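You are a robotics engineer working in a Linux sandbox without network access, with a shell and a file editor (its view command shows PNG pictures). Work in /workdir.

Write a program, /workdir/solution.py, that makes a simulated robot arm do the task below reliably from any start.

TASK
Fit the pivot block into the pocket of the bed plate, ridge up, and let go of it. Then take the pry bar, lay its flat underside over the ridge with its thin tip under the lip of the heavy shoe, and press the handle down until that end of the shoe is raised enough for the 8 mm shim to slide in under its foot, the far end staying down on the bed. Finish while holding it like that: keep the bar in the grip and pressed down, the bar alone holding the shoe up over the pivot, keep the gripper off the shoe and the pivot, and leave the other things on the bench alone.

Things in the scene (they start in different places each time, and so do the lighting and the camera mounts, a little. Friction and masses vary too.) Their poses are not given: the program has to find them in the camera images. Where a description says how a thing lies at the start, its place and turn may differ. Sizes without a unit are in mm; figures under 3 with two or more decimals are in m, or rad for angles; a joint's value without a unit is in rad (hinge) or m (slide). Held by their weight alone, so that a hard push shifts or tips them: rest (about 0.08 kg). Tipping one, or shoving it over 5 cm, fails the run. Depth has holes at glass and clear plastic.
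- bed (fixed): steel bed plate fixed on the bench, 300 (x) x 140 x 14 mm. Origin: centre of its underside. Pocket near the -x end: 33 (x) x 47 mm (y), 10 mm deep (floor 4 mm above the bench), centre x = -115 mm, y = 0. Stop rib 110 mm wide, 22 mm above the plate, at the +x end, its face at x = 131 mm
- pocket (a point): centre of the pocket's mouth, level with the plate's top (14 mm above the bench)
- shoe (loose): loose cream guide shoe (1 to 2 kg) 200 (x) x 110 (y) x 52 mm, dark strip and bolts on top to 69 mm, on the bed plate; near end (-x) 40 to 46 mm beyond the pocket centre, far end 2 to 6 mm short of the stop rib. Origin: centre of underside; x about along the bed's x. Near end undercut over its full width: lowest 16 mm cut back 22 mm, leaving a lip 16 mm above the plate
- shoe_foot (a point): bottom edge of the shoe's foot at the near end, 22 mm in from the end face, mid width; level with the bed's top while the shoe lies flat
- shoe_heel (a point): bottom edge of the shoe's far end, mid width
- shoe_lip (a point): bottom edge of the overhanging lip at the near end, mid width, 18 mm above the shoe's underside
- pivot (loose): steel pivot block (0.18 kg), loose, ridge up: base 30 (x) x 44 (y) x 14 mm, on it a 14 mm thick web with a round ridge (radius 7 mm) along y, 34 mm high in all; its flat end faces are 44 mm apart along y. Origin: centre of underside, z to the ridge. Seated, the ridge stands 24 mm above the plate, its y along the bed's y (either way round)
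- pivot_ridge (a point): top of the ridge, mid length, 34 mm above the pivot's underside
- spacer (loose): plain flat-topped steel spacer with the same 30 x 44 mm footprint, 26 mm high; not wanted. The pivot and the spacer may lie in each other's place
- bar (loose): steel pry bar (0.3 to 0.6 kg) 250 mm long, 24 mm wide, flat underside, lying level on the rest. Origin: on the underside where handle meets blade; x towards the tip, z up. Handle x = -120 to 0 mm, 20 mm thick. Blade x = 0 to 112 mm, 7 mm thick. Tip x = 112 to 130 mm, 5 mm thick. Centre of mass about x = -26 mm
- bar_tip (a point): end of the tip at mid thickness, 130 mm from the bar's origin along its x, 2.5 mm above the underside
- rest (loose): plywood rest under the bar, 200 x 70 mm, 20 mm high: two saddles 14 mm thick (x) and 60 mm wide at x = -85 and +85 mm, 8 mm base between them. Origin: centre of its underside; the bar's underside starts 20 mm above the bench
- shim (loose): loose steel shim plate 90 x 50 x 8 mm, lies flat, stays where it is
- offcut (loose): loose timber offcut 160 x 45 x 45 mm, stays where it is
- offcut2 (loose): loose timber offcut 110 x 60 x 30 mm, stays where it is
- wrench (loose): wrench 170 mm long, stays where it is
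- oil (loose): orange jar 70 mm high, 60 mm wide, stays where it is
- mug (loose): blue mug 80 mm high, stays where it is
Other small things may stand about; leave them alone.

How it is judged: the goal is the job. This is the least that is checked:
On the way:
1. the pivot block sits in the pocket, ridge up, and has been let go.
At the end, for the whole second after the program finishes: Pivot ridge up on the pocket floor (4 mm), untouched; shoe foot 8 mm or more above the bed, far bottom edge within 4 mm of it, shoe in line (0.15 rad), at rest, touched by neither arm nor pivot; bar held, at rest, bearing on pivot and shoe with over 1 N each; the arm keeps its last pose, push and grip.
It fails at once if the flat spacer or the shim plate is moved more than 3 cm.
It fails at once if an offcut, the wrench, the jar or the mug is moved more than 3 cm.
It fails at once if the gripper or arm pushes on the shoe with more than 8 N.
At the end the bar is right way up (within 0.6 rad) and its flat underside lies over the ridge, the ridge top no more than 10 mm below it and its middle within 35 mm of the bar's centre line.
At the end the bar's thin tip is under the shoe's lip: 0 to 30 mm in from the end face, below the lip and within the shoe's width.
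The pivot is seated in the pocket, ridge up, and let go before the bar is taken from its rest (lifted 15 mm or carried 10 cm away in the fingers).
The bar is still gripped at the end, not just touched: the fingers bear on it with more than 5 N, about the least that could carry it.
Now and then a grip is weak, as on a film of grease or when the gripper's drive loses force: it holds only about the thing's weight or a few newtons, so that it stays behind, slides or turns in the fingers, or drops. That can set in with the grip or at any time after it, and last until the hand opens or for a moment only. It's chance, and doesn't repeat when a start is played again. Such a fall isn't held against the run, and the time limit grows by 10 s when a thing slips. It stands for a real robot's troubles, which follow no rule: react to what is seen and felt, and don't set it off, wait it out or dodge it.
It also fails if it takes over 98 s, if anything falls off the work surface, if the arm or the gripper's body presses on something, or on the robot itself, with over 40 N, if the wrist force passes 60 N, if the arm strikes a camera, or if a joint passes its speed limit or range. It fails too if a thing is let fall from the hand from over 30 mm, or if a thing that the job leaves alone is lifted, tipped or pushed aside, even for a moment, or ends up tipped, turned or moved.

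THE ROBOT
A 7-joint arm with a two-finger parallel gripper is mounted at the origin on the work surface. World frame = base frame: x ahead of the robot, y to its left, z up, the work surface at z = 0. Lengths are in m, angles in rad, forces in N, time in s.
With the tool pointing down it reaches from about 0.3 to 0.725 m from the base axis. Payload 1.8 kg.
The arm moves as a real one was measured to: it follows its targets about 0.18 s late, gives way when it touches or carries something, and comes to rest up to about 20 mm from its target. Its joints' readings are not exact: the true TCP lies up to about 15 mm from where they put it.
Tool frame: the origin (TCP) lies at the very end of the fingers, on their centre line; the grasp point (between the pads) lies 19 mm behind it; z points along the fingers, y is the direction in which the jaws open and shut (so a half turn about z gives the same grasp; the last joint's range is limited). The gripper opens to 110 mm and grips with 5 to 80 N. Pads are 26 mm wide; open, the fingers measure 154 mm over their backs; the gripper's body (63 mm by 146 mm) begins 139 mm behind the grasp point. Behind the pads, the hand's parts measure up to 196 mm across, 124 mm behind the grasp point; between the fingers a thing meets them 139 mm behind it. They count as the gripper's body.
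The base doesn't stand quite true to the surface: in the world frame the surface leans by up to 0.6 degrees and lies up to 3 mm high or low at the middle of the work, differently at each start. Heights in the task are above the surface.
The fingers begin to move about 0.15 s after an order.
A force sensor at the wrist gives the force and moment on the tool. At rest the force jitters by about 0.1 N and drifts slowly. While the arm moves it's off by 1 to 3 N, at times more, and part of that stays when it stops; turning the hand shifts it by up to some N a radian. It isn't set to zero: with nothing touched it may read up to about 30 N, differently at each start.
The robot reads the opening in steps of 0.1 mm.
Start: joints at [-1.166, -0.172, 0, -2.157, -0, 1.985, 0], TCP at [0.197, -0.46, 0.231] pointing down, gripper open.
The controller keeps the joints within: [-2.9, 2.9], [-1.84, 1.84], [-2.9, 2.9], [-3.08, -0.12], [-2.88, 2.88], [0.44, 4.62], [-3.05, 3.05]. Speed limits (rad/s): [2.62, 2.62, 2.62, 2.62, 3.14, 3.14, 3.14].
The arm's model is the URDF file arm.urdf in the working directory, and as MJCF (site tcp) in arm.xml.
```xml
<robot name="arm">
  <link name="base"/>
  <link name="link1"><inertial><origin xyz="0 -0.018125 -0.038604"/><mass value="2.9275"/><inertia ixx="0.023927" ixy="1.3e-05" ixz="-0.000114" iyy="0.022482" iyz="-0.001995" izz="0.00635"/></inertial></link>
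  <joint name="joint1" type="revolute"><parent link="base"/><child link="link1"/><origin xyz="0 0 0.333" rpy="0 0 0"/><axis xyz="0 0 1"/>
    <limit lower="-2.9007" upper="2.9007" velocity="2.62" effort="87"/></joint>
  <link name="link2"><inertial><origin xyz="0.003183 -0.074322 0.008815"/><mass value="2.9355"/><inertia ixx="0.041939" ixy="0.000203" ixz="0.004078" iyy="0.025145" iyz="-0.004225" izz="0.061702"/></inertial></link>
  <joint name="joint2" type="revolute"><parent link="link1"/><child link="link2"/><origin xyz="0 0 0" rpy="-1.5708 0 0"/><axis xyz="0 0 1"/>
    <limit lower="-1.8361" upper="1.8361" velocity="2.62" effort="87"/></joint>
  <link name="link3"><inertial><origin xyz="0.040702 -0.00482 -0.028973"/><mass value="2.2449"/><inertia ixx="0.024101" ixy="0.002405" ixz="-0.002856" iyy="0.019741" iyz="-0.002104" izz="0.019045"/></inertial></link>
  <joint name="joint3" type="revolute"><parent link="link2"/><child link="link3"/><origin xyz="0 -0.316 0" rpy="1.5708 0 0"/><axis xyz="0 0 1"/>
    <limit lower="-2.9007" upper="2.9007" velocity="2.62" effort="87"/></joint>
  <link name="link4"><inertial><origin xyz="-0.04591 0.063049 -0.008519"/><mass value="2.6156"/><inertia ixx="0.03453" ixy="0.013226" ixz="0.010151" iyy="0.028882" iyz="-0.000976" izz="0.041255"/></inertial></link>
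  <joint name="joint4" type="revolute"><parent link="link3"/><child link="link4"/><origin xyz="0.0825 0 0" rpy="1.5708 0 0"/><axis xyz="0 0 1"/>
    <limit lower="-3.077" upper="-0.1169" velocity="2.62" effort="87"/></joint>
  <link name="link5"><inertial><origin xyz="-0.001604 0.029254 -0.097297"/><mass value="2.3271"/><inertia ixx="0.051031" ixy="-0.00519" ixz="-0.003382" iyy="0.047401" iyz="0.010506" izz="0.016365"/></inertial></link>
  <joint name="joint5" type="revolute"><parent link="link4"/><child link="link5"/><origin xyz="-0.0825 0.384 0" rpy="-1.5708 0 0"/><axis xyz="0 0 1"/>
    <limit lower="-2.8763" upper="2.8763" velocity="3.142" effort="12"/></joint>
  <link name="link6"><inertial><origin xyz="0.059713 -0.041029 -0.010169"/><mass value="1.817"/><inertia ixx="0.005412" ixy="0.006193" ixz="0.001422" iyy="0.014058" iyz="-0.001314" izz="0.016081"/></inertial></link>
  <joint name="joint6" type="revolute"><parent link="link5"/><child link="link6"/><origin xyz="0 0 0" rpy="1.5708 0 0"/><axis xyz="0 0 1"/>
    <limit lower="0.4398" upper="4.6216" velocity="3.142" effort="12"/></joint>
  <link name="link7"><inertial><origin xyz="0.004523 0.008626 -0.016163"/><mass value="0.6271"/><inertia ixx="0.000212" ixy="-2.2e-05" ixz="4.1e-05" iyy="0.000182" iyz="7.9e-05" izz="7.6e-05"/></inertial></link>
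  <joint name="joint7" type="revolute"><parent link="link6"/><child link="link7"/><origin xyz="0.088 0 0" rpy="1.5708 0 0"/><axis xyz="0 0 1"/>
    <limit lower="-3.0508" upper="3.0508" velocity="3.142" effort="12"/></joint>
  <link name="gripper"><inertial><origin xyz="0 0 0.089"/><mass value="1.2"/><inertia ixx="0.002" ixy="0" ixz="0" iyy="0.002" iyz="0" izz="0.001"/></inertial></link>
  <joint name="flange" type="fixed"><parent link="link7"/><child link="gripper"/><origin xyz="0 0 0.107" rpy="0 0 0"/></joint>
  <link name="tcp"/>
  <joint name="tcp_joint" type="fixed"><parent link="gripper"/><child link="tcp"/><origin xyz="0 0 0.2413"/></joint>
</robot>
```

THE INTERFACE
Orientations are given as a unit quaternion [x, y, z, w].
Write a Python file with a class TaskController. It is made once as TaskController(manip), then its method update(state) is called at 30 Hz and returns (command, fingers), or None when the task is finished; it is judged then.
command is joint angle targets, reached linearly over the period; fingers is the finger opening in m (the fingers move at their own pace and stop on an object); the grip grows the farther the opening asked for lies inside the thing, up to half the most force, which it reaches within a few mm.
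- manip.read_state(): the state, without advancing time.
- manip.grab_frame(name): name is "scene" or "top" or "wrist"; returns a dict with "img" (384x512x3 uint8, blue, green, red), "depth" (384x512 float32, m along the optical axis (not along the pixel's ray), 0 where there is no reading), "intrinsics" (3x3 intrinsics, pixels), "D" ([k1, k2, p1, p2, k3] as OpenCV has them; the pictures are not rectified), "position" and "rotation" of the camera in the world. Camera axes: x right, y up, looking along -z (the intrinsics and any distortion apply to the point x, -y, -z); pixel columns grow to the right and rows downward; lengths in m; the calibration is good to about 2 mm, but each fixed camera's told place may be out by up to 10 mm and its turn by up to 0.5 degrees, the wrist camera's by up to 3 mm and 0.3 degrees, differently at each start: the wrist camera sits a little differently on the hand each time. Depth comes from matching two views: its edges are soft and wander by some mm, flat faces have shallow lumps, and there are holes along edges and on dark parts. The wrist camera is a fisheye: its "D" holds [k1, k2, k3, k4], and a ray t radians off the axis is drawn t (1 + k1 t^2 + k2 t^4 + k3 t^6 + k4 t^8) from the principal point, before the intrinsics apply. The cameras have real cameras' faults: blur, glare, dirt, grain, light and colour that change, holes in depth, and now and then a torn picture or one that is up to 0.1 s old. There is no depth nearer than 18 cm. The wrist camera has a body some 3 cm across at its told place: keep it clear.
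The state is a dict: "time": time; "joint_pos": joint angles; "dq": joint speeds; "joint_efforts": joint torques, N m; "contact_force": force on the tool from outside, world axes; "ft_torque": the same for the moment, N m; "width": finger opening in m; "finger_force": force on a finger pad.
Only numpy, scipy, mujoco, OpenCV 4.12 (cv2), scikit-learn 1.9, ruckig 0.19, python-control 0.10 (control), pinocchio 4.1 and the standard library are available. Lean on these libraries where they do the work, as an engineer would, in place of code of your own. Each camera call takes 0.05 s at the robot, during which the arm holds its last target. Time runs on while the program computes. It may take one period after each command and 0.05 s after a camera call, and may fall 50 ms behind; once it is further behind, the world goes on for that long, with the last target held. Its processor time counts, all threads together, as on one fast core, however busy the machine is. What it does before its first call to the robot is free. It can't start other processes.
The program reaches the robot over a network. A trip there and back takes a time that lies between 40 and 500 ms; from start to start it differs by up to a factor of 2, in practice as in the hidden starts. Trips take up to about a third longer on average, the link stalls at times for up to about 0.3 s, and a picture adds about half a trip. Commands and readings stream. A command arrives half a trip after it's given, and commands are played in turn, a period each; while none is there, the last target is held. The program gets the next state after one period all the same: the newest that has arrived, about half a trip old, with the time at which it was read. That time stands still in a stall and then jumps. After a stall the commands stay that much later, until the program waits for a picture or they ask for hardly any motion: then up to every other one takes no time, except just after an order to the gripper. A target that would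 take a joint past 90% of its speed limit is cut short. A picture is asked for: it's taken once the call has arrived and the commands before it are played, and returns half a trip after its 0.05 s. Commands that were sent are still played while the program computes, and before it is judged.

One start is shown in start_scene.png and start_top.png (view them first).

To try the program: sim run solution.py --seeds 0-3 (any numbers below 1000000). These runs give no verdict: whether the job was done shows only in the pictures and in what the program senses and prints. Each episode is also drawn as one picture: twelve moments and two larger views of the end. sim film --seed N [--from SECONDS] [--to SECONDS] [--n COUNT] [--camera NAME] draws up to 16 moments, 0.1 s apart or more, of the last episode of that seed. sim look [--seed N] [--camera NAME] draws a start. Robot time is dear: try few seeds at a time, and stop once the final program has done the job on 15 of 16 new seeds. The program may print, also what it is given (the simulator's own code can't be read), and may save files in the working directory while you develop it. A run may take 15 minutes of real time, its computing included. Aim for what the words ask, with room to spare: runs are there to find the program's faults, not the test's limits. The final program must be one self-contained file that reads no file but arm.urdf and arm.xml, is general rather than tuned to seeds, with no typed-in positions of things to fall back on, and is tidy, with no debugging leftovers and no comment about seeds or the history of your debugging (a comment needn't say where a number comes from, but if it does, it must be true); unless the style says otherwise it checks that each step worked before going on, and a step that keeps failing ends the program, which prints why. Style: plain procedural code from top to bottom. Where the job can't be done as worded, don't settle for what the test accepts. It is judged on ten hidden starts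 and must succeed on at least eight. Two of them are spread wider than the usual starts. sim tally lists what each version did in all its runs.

View /workdir/start_scene.png

View /workdir/start_top.png

```bash
cd /workdir; ls -la; cat arm.xml; sim --help; nproc; which python python3
```

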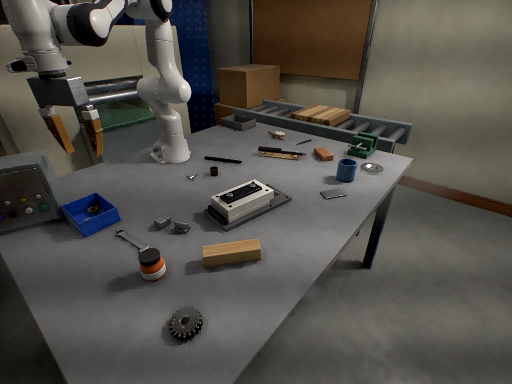

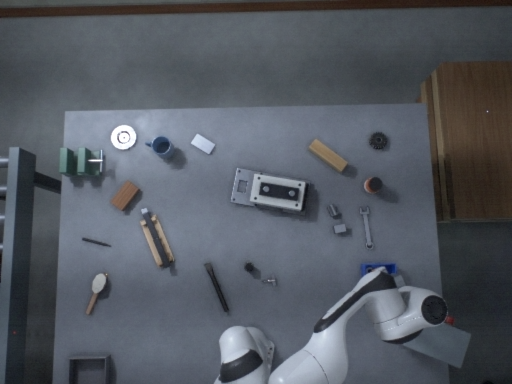

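```text
total 532
drwxr-xr-x  3 agent agent   4096 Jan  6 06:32 .
drwxr-xr-x 23 root  root    4096 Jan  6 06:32 ..
-rw-r--r--  1 agent agent   3548 Jan  1  1970 arm.urdf
-rw-r--r--  1 agent agent   2521 Jan  1  1970 arm.xml
drwxr-xr-x  2 agent agent   4096 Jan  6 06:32 pics
-rw-r--r--  1 agent agent 290261 Jan  1  1970 start_scene.png
-rw-r--r--  1 agent agent 233009 Jan  1  1970 start_top.png
<mujoco model="arm">
  <compiler angle="radian" eulerseq="XYZ"/>
  <worldbody>
    <body name="link1" pos="0 0 0.333" euler="0 0 0">
      <joint name="joint1" axis="0 0 1" range="-2.9007 2.9007" armature="0.187"/>
      <inertial pos="0 -0.018125 -0.038604" mass="2.9275" fullinertia="0.023927 0.022482 0.00635 1.3e-05 -0.000114 -0.001995"/>
      <body name="link2" pos="0 0 0" euler="-1.5708 0 0">
        <joint name="joint2" axis="0 0 1" range="-1.8361 1.8361" armature="0.0886"/>
        <inertial pos="0.003183 -0.074322 0.008815" mass="2.9355" fullinertia="0.041939 0.025145 0.061702 0.000203 0.004078 -0.004225"/>
        <body name="link3" pos="0 -0.316 0" euler="1.5708 0 0">
          <joint name="joint3" axis="0 0 1" range="-2.9007 2.9007" armature="0.0942"/>
          <inertial pos="0.040702 -0.00482 -0.028973" mass="2.2449" fullinertia="0.024101 0.019741 0.019045 0.002405 -0.002856 -0.002104"/>
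          <body name="link4" pos="0.0825 0 0" euler="1.5708 0 0">
            <joint name="joint4" axis="0 0 1" range="-3.077 -0.1169" armature="0.119"/>
            <inertial pos="-0.04591 0.063049 -0.008519" mass="2.6156" fullinertia="0.03453 0.028882 0.041255 0.013226 0.010151 -0.000976"/>
            <body name="link5" pos="-0.0825 0.384 0" euler="-1.5708 0 0">
              <joint name="joint5" axis="0 0 1" range="-2.8763 2.8763" armature="0.0706"/>
              <inertial pos="-0.001604 0.029254 -0.097297" mass="2.3271" fullinertia="0.051031 0.047401 0.016365 -0.00519 -0.003382 0.010506"/>
              <body name="link6" pos="0 0 0" euler="1.5708 0 0">
                <joint name="joint6" axis="0 0 1" range="0.4398 4.6216" armature="0.0382"/>
                <inertial pos="0.059713 -0.041029 -0.010169" mass="1.817" fullinertia="0.005412 0.014058 0.016081 0.006193 0.001422 -0.001314"/>
                <body name="link7" pos="0.088 0 0" euler="1.5708 0 0">
                  <joint name="joint7" axis="0 0 1" range="-3.0508 3.0508" armature="0.0348"/>
                  <inertial pos="0.004523 0.008626 -0.016163" mass="0.6271" fullinertia="0.000212 0.000182 7.6e-05 -2.2e-05 4.1e-05 7.9e-05"/>
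                  <body name="gripper" pos="0 0 0.107" euler="0 0 0">
                    <inertial pos="0 0 0.089" mass="1.2" diaginertia="0.002 0.002 0.001"/>
                    <site name="tcp" pos="0 0 0.2413"/>
                  </body>
                </body>
              </body>
            </body>
          </body>
        </body>
      </body>
    </body>
  </worldbody>
</mujoco>usage: sim [-h] {run,look,film,tally} ...

positional arguments:
  {run,look,film,tally}

options:
  -h, --help            show this help message and exit
4
/bin/python
/bin/python3
```

```bash
cd /workdir; for c in run look film tally; do sim $c --help; done; ls pics; python -c "import matplotlib; print(matplotlib.__version__)"; python -V; pip list 2>/dev/null
```

```text
usage: sim run [-h] [--seeds SEEDS] [--film] program

positional arguments:
  program

options:
  -h, --help     show this help message and exit
  --seeds SEEDS
  --film
usage: sim look [-h] [--seed SEED] [--camera CAMERA]

options:
  -h, --help       show this help message and exit
  --seed SEED
  --camera CAMERA
usage: sim film [-h] [--seed SEED] [--from START] [--to STOP] [--n N]
                [--camera CAMERA]

options:
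  -h, --help       show this help message and exit
  --seed SEED
  --from START
  --to STOP
  --n N
  --camera CAMERA
usage: sim tally [-h] [program]

positional arguments:
  program

options:
  -h, --help  show this help message and exit
3.11.2
Python 3.13.15
```

```bash
cd /workdir; for s in 1 2 3 4 5 6; do sim look --seed $s --camera top; done; sim look --seed 1 --camera wrist; sim look --seed 1; ls pics
```

```text
picture: /workdir/pics/look_1.png
picture: /workdir/pics/look_2.png
picture: /workdir/pics/look_3.png
picture: /workdir/pics/look_4.png
picture: /workdir/pics/look_5.png
picture: /workdir/pics/look_6.png
picture: /workdir/pics/look_7.png
picture: /workdir/pics/look_8.png
look_1.png
look_2.png
look_3.png
look_4.png
look_5.png
look_6.png
look_7.png
look_8.png
```

```bash
cd /workdir; python -c "
import cv2,numpy as np
ims=[cv2.imread(f'pics/look_{i}.png') for i in range(1,9)]
print([i.shape for i in ims])
ims=[cv2.resize(i,(512,384)) for i in ims]+[ims[0][:384,:512]*0]
cv2.imwrite('m.png',np.vstack([np.hstack(ims[i:i+3]) for i in (0,3,6)]))
"
```

View /workdir/m.png

```text
[(384, 512, 3), (384, 512, 3), (384, 512, 3), (384, 512, 3), (384, 512, 3), (384, 512, 3), (384, 512, 3), (384, 512, 3)]
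```

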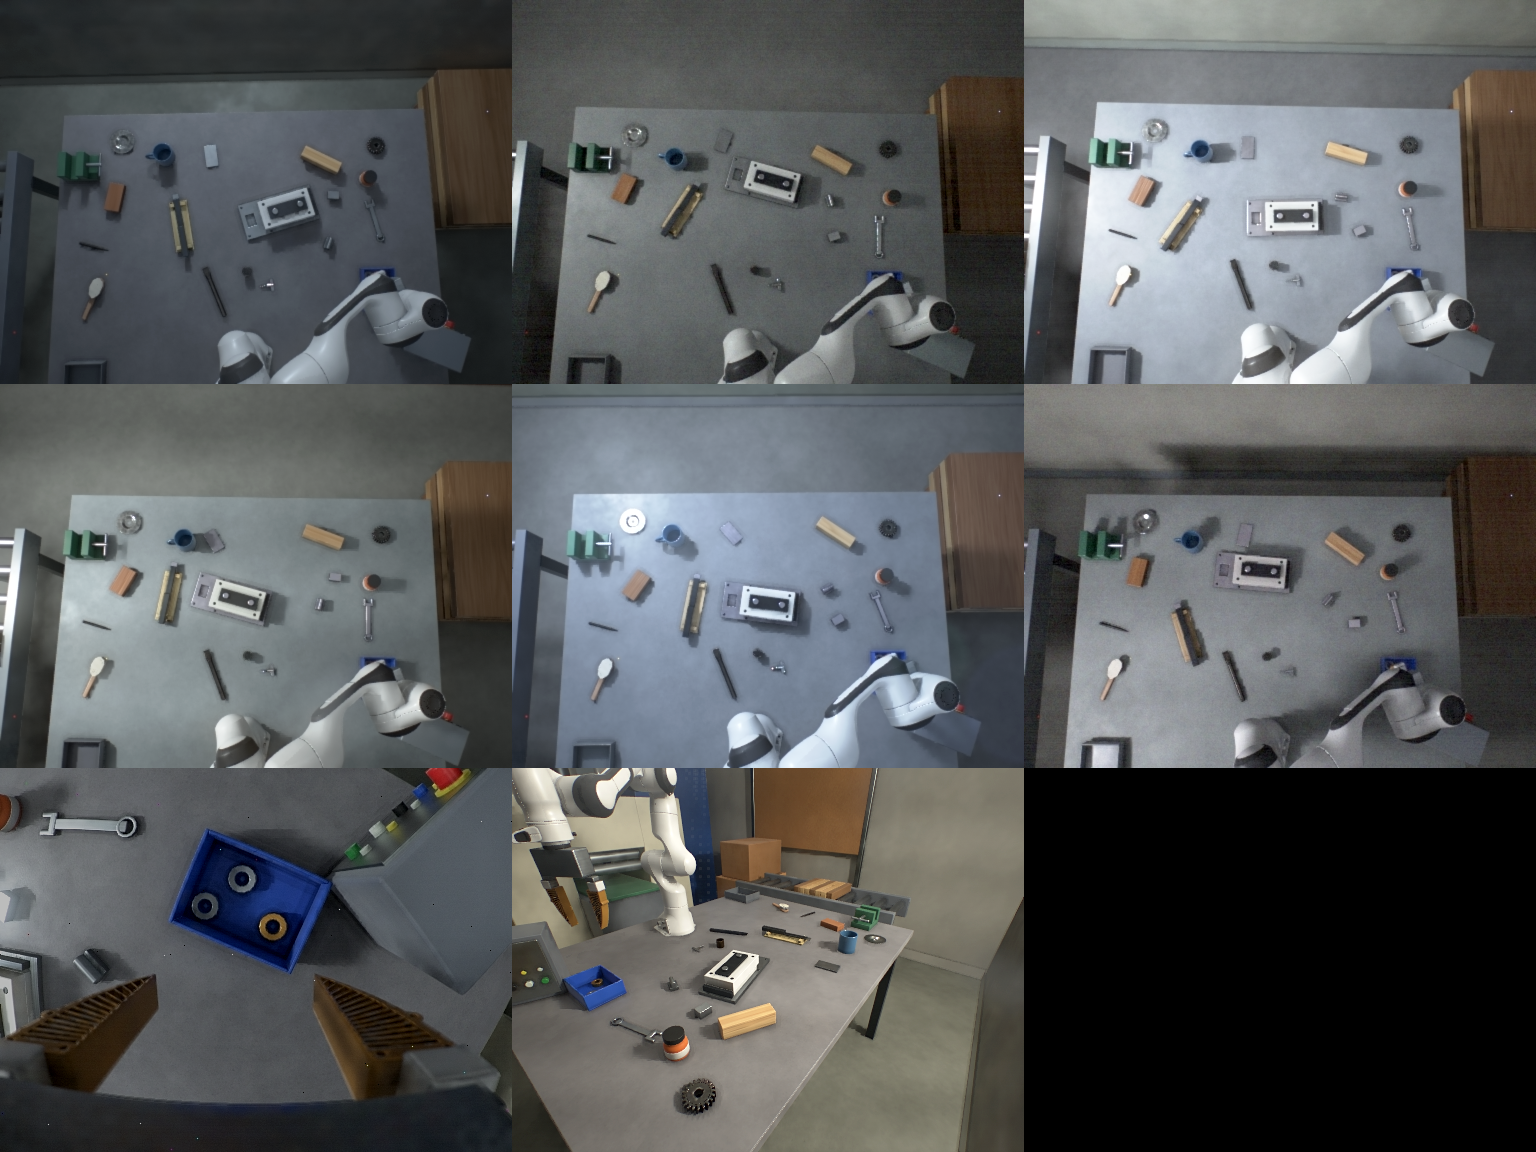

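```bash
cd /workdir; mkdir -p data; cat > probe.py <<'E'
import numpy as np, mujoco, pickle, time
from scipy.spatial.transform import Rotation as Rot
M=mujoco.MjModel.from_xml_path('arm.xml'); D=mujoco.MjData(M)
def fk(q):
    D.qpos[:]=q; mujoco.mj_kinematics(M,D); return D.site_xpos[0].copy(), D.site_xmat[0].reshape(3,3).copy()
def ik(p,R,q):
    q=q.copy(); J=np.zeros((6,7))
    for _ in range(30):
        pp,RR=fk(q); e=np.r_[p-pp,Rot.from_matrix(R@RR.T).as_rotvec()]
        if np.abs(e).max()<1e-6: break
        mujoco.mj_comPos(M,D); mujoco.mj_jacSite(M,D,J[:3],J[3:],0)
        q+=np.linalg.solve(np.vstack([J,np.eye(7)[2]]),np.r_[e,-q[2]])
    return q
def down(yaw): return Rot.from_euler('z',yaw).as_matrix()@np.diag([1.,-1,-1])
class TaskController:
    def __init__(s,m): s.m=m; s.g=s.run(); s.log=[]; s.fr=[]; s.w=0.11
    def update(s,st):
        s.st=st
        r=next(s.g,None)
        if r is not None: s.log.append((dict(st),r[0].copy(),r[1]))
        return r
    def grab(s,n):
        f=s.m.grab_frame(n); f=dict(f); f['name']=n; f['st']=s.m.read_state(); f['st0']=s.st; s.fr.append(f)
    def move(s,p,yaw,T):
        p0,R0=fk(s.q); y0=np.arctan2(R0[1,0],R0[0,0]); n=int(T*30)
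        for i in range(1,n+1):
            u=i/n; u=u**3*(10-15*u+6*u*u)
            s.q=ik(p0+(np.array(p)-p0)*u,down(y0+(yaw-y0)*u),s.q); yield s.q,s.w
    def wait(s,T):
        for i in range(int(T*30)): yield s.q,s.w
    def run(s):
        s.q=np.array(s.st['joint_pos'])
        for n in ('top','top','top','scene','wrist'): s.grab(n)
        for p,yaw in [((.45,-.25,.22),0),((.45,-.25,.12),0),((.48,0,.2),0),((.5,.1,.15),-1.57),((.5,.15,.15),-1.57),((.45,.28,.2),0),((.45,.28,.12),0)]:
            yield from s.move(p,yaw,2); yield from s.wait(1.5); s.grab('wrist'); s.grab('wrist'); s.grab('top');s.grab('scene')
        for w in (0.044,0.024,0.0):
            s.w=w; yield from s.wait(1.5); s.grab('wrist')
        p=np.array([.45,.28,.12])
        for d in [(0,0,.002)]*4+[(0,0,-.002)]*4+[(.002,0,0)]*4+[(0,.002,0)]*4:
            p=p+d; yield from s.move(p,0,.2); yield from s.wait(.6)
        pickle.dump((s.log,s.fr),open(f'data/probe_{int(s.fr[0]["position"][0]*1e6)}.pkl','wb'))
E
time sim run probe.py --seeds 1-2; ls data
```

```text
seed 1: ran (51.2 s)
  peaks (forces smoothed over 0.04 s; joint_speed as a share of its limit): {'wrist_N': 1.06, 'joint_speed': 0.51}
seed 2: ran (52.08 s)
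  peaks (forces smoothed over 0.04 s; joint_speed as a share of its limit): {'wrist_N': 1.06, 'joint_speed': 0.52}
seed 1 drawn, picture: /workdir/pics/film_2_1.png
seed 2 drawn, picture: /workdir/pics/film_2_2.png
2 run
probe_314052.pkl
probe_316256.pkl

real	1m15.663s
user	0m0.036s
sys	0m0.004s
```

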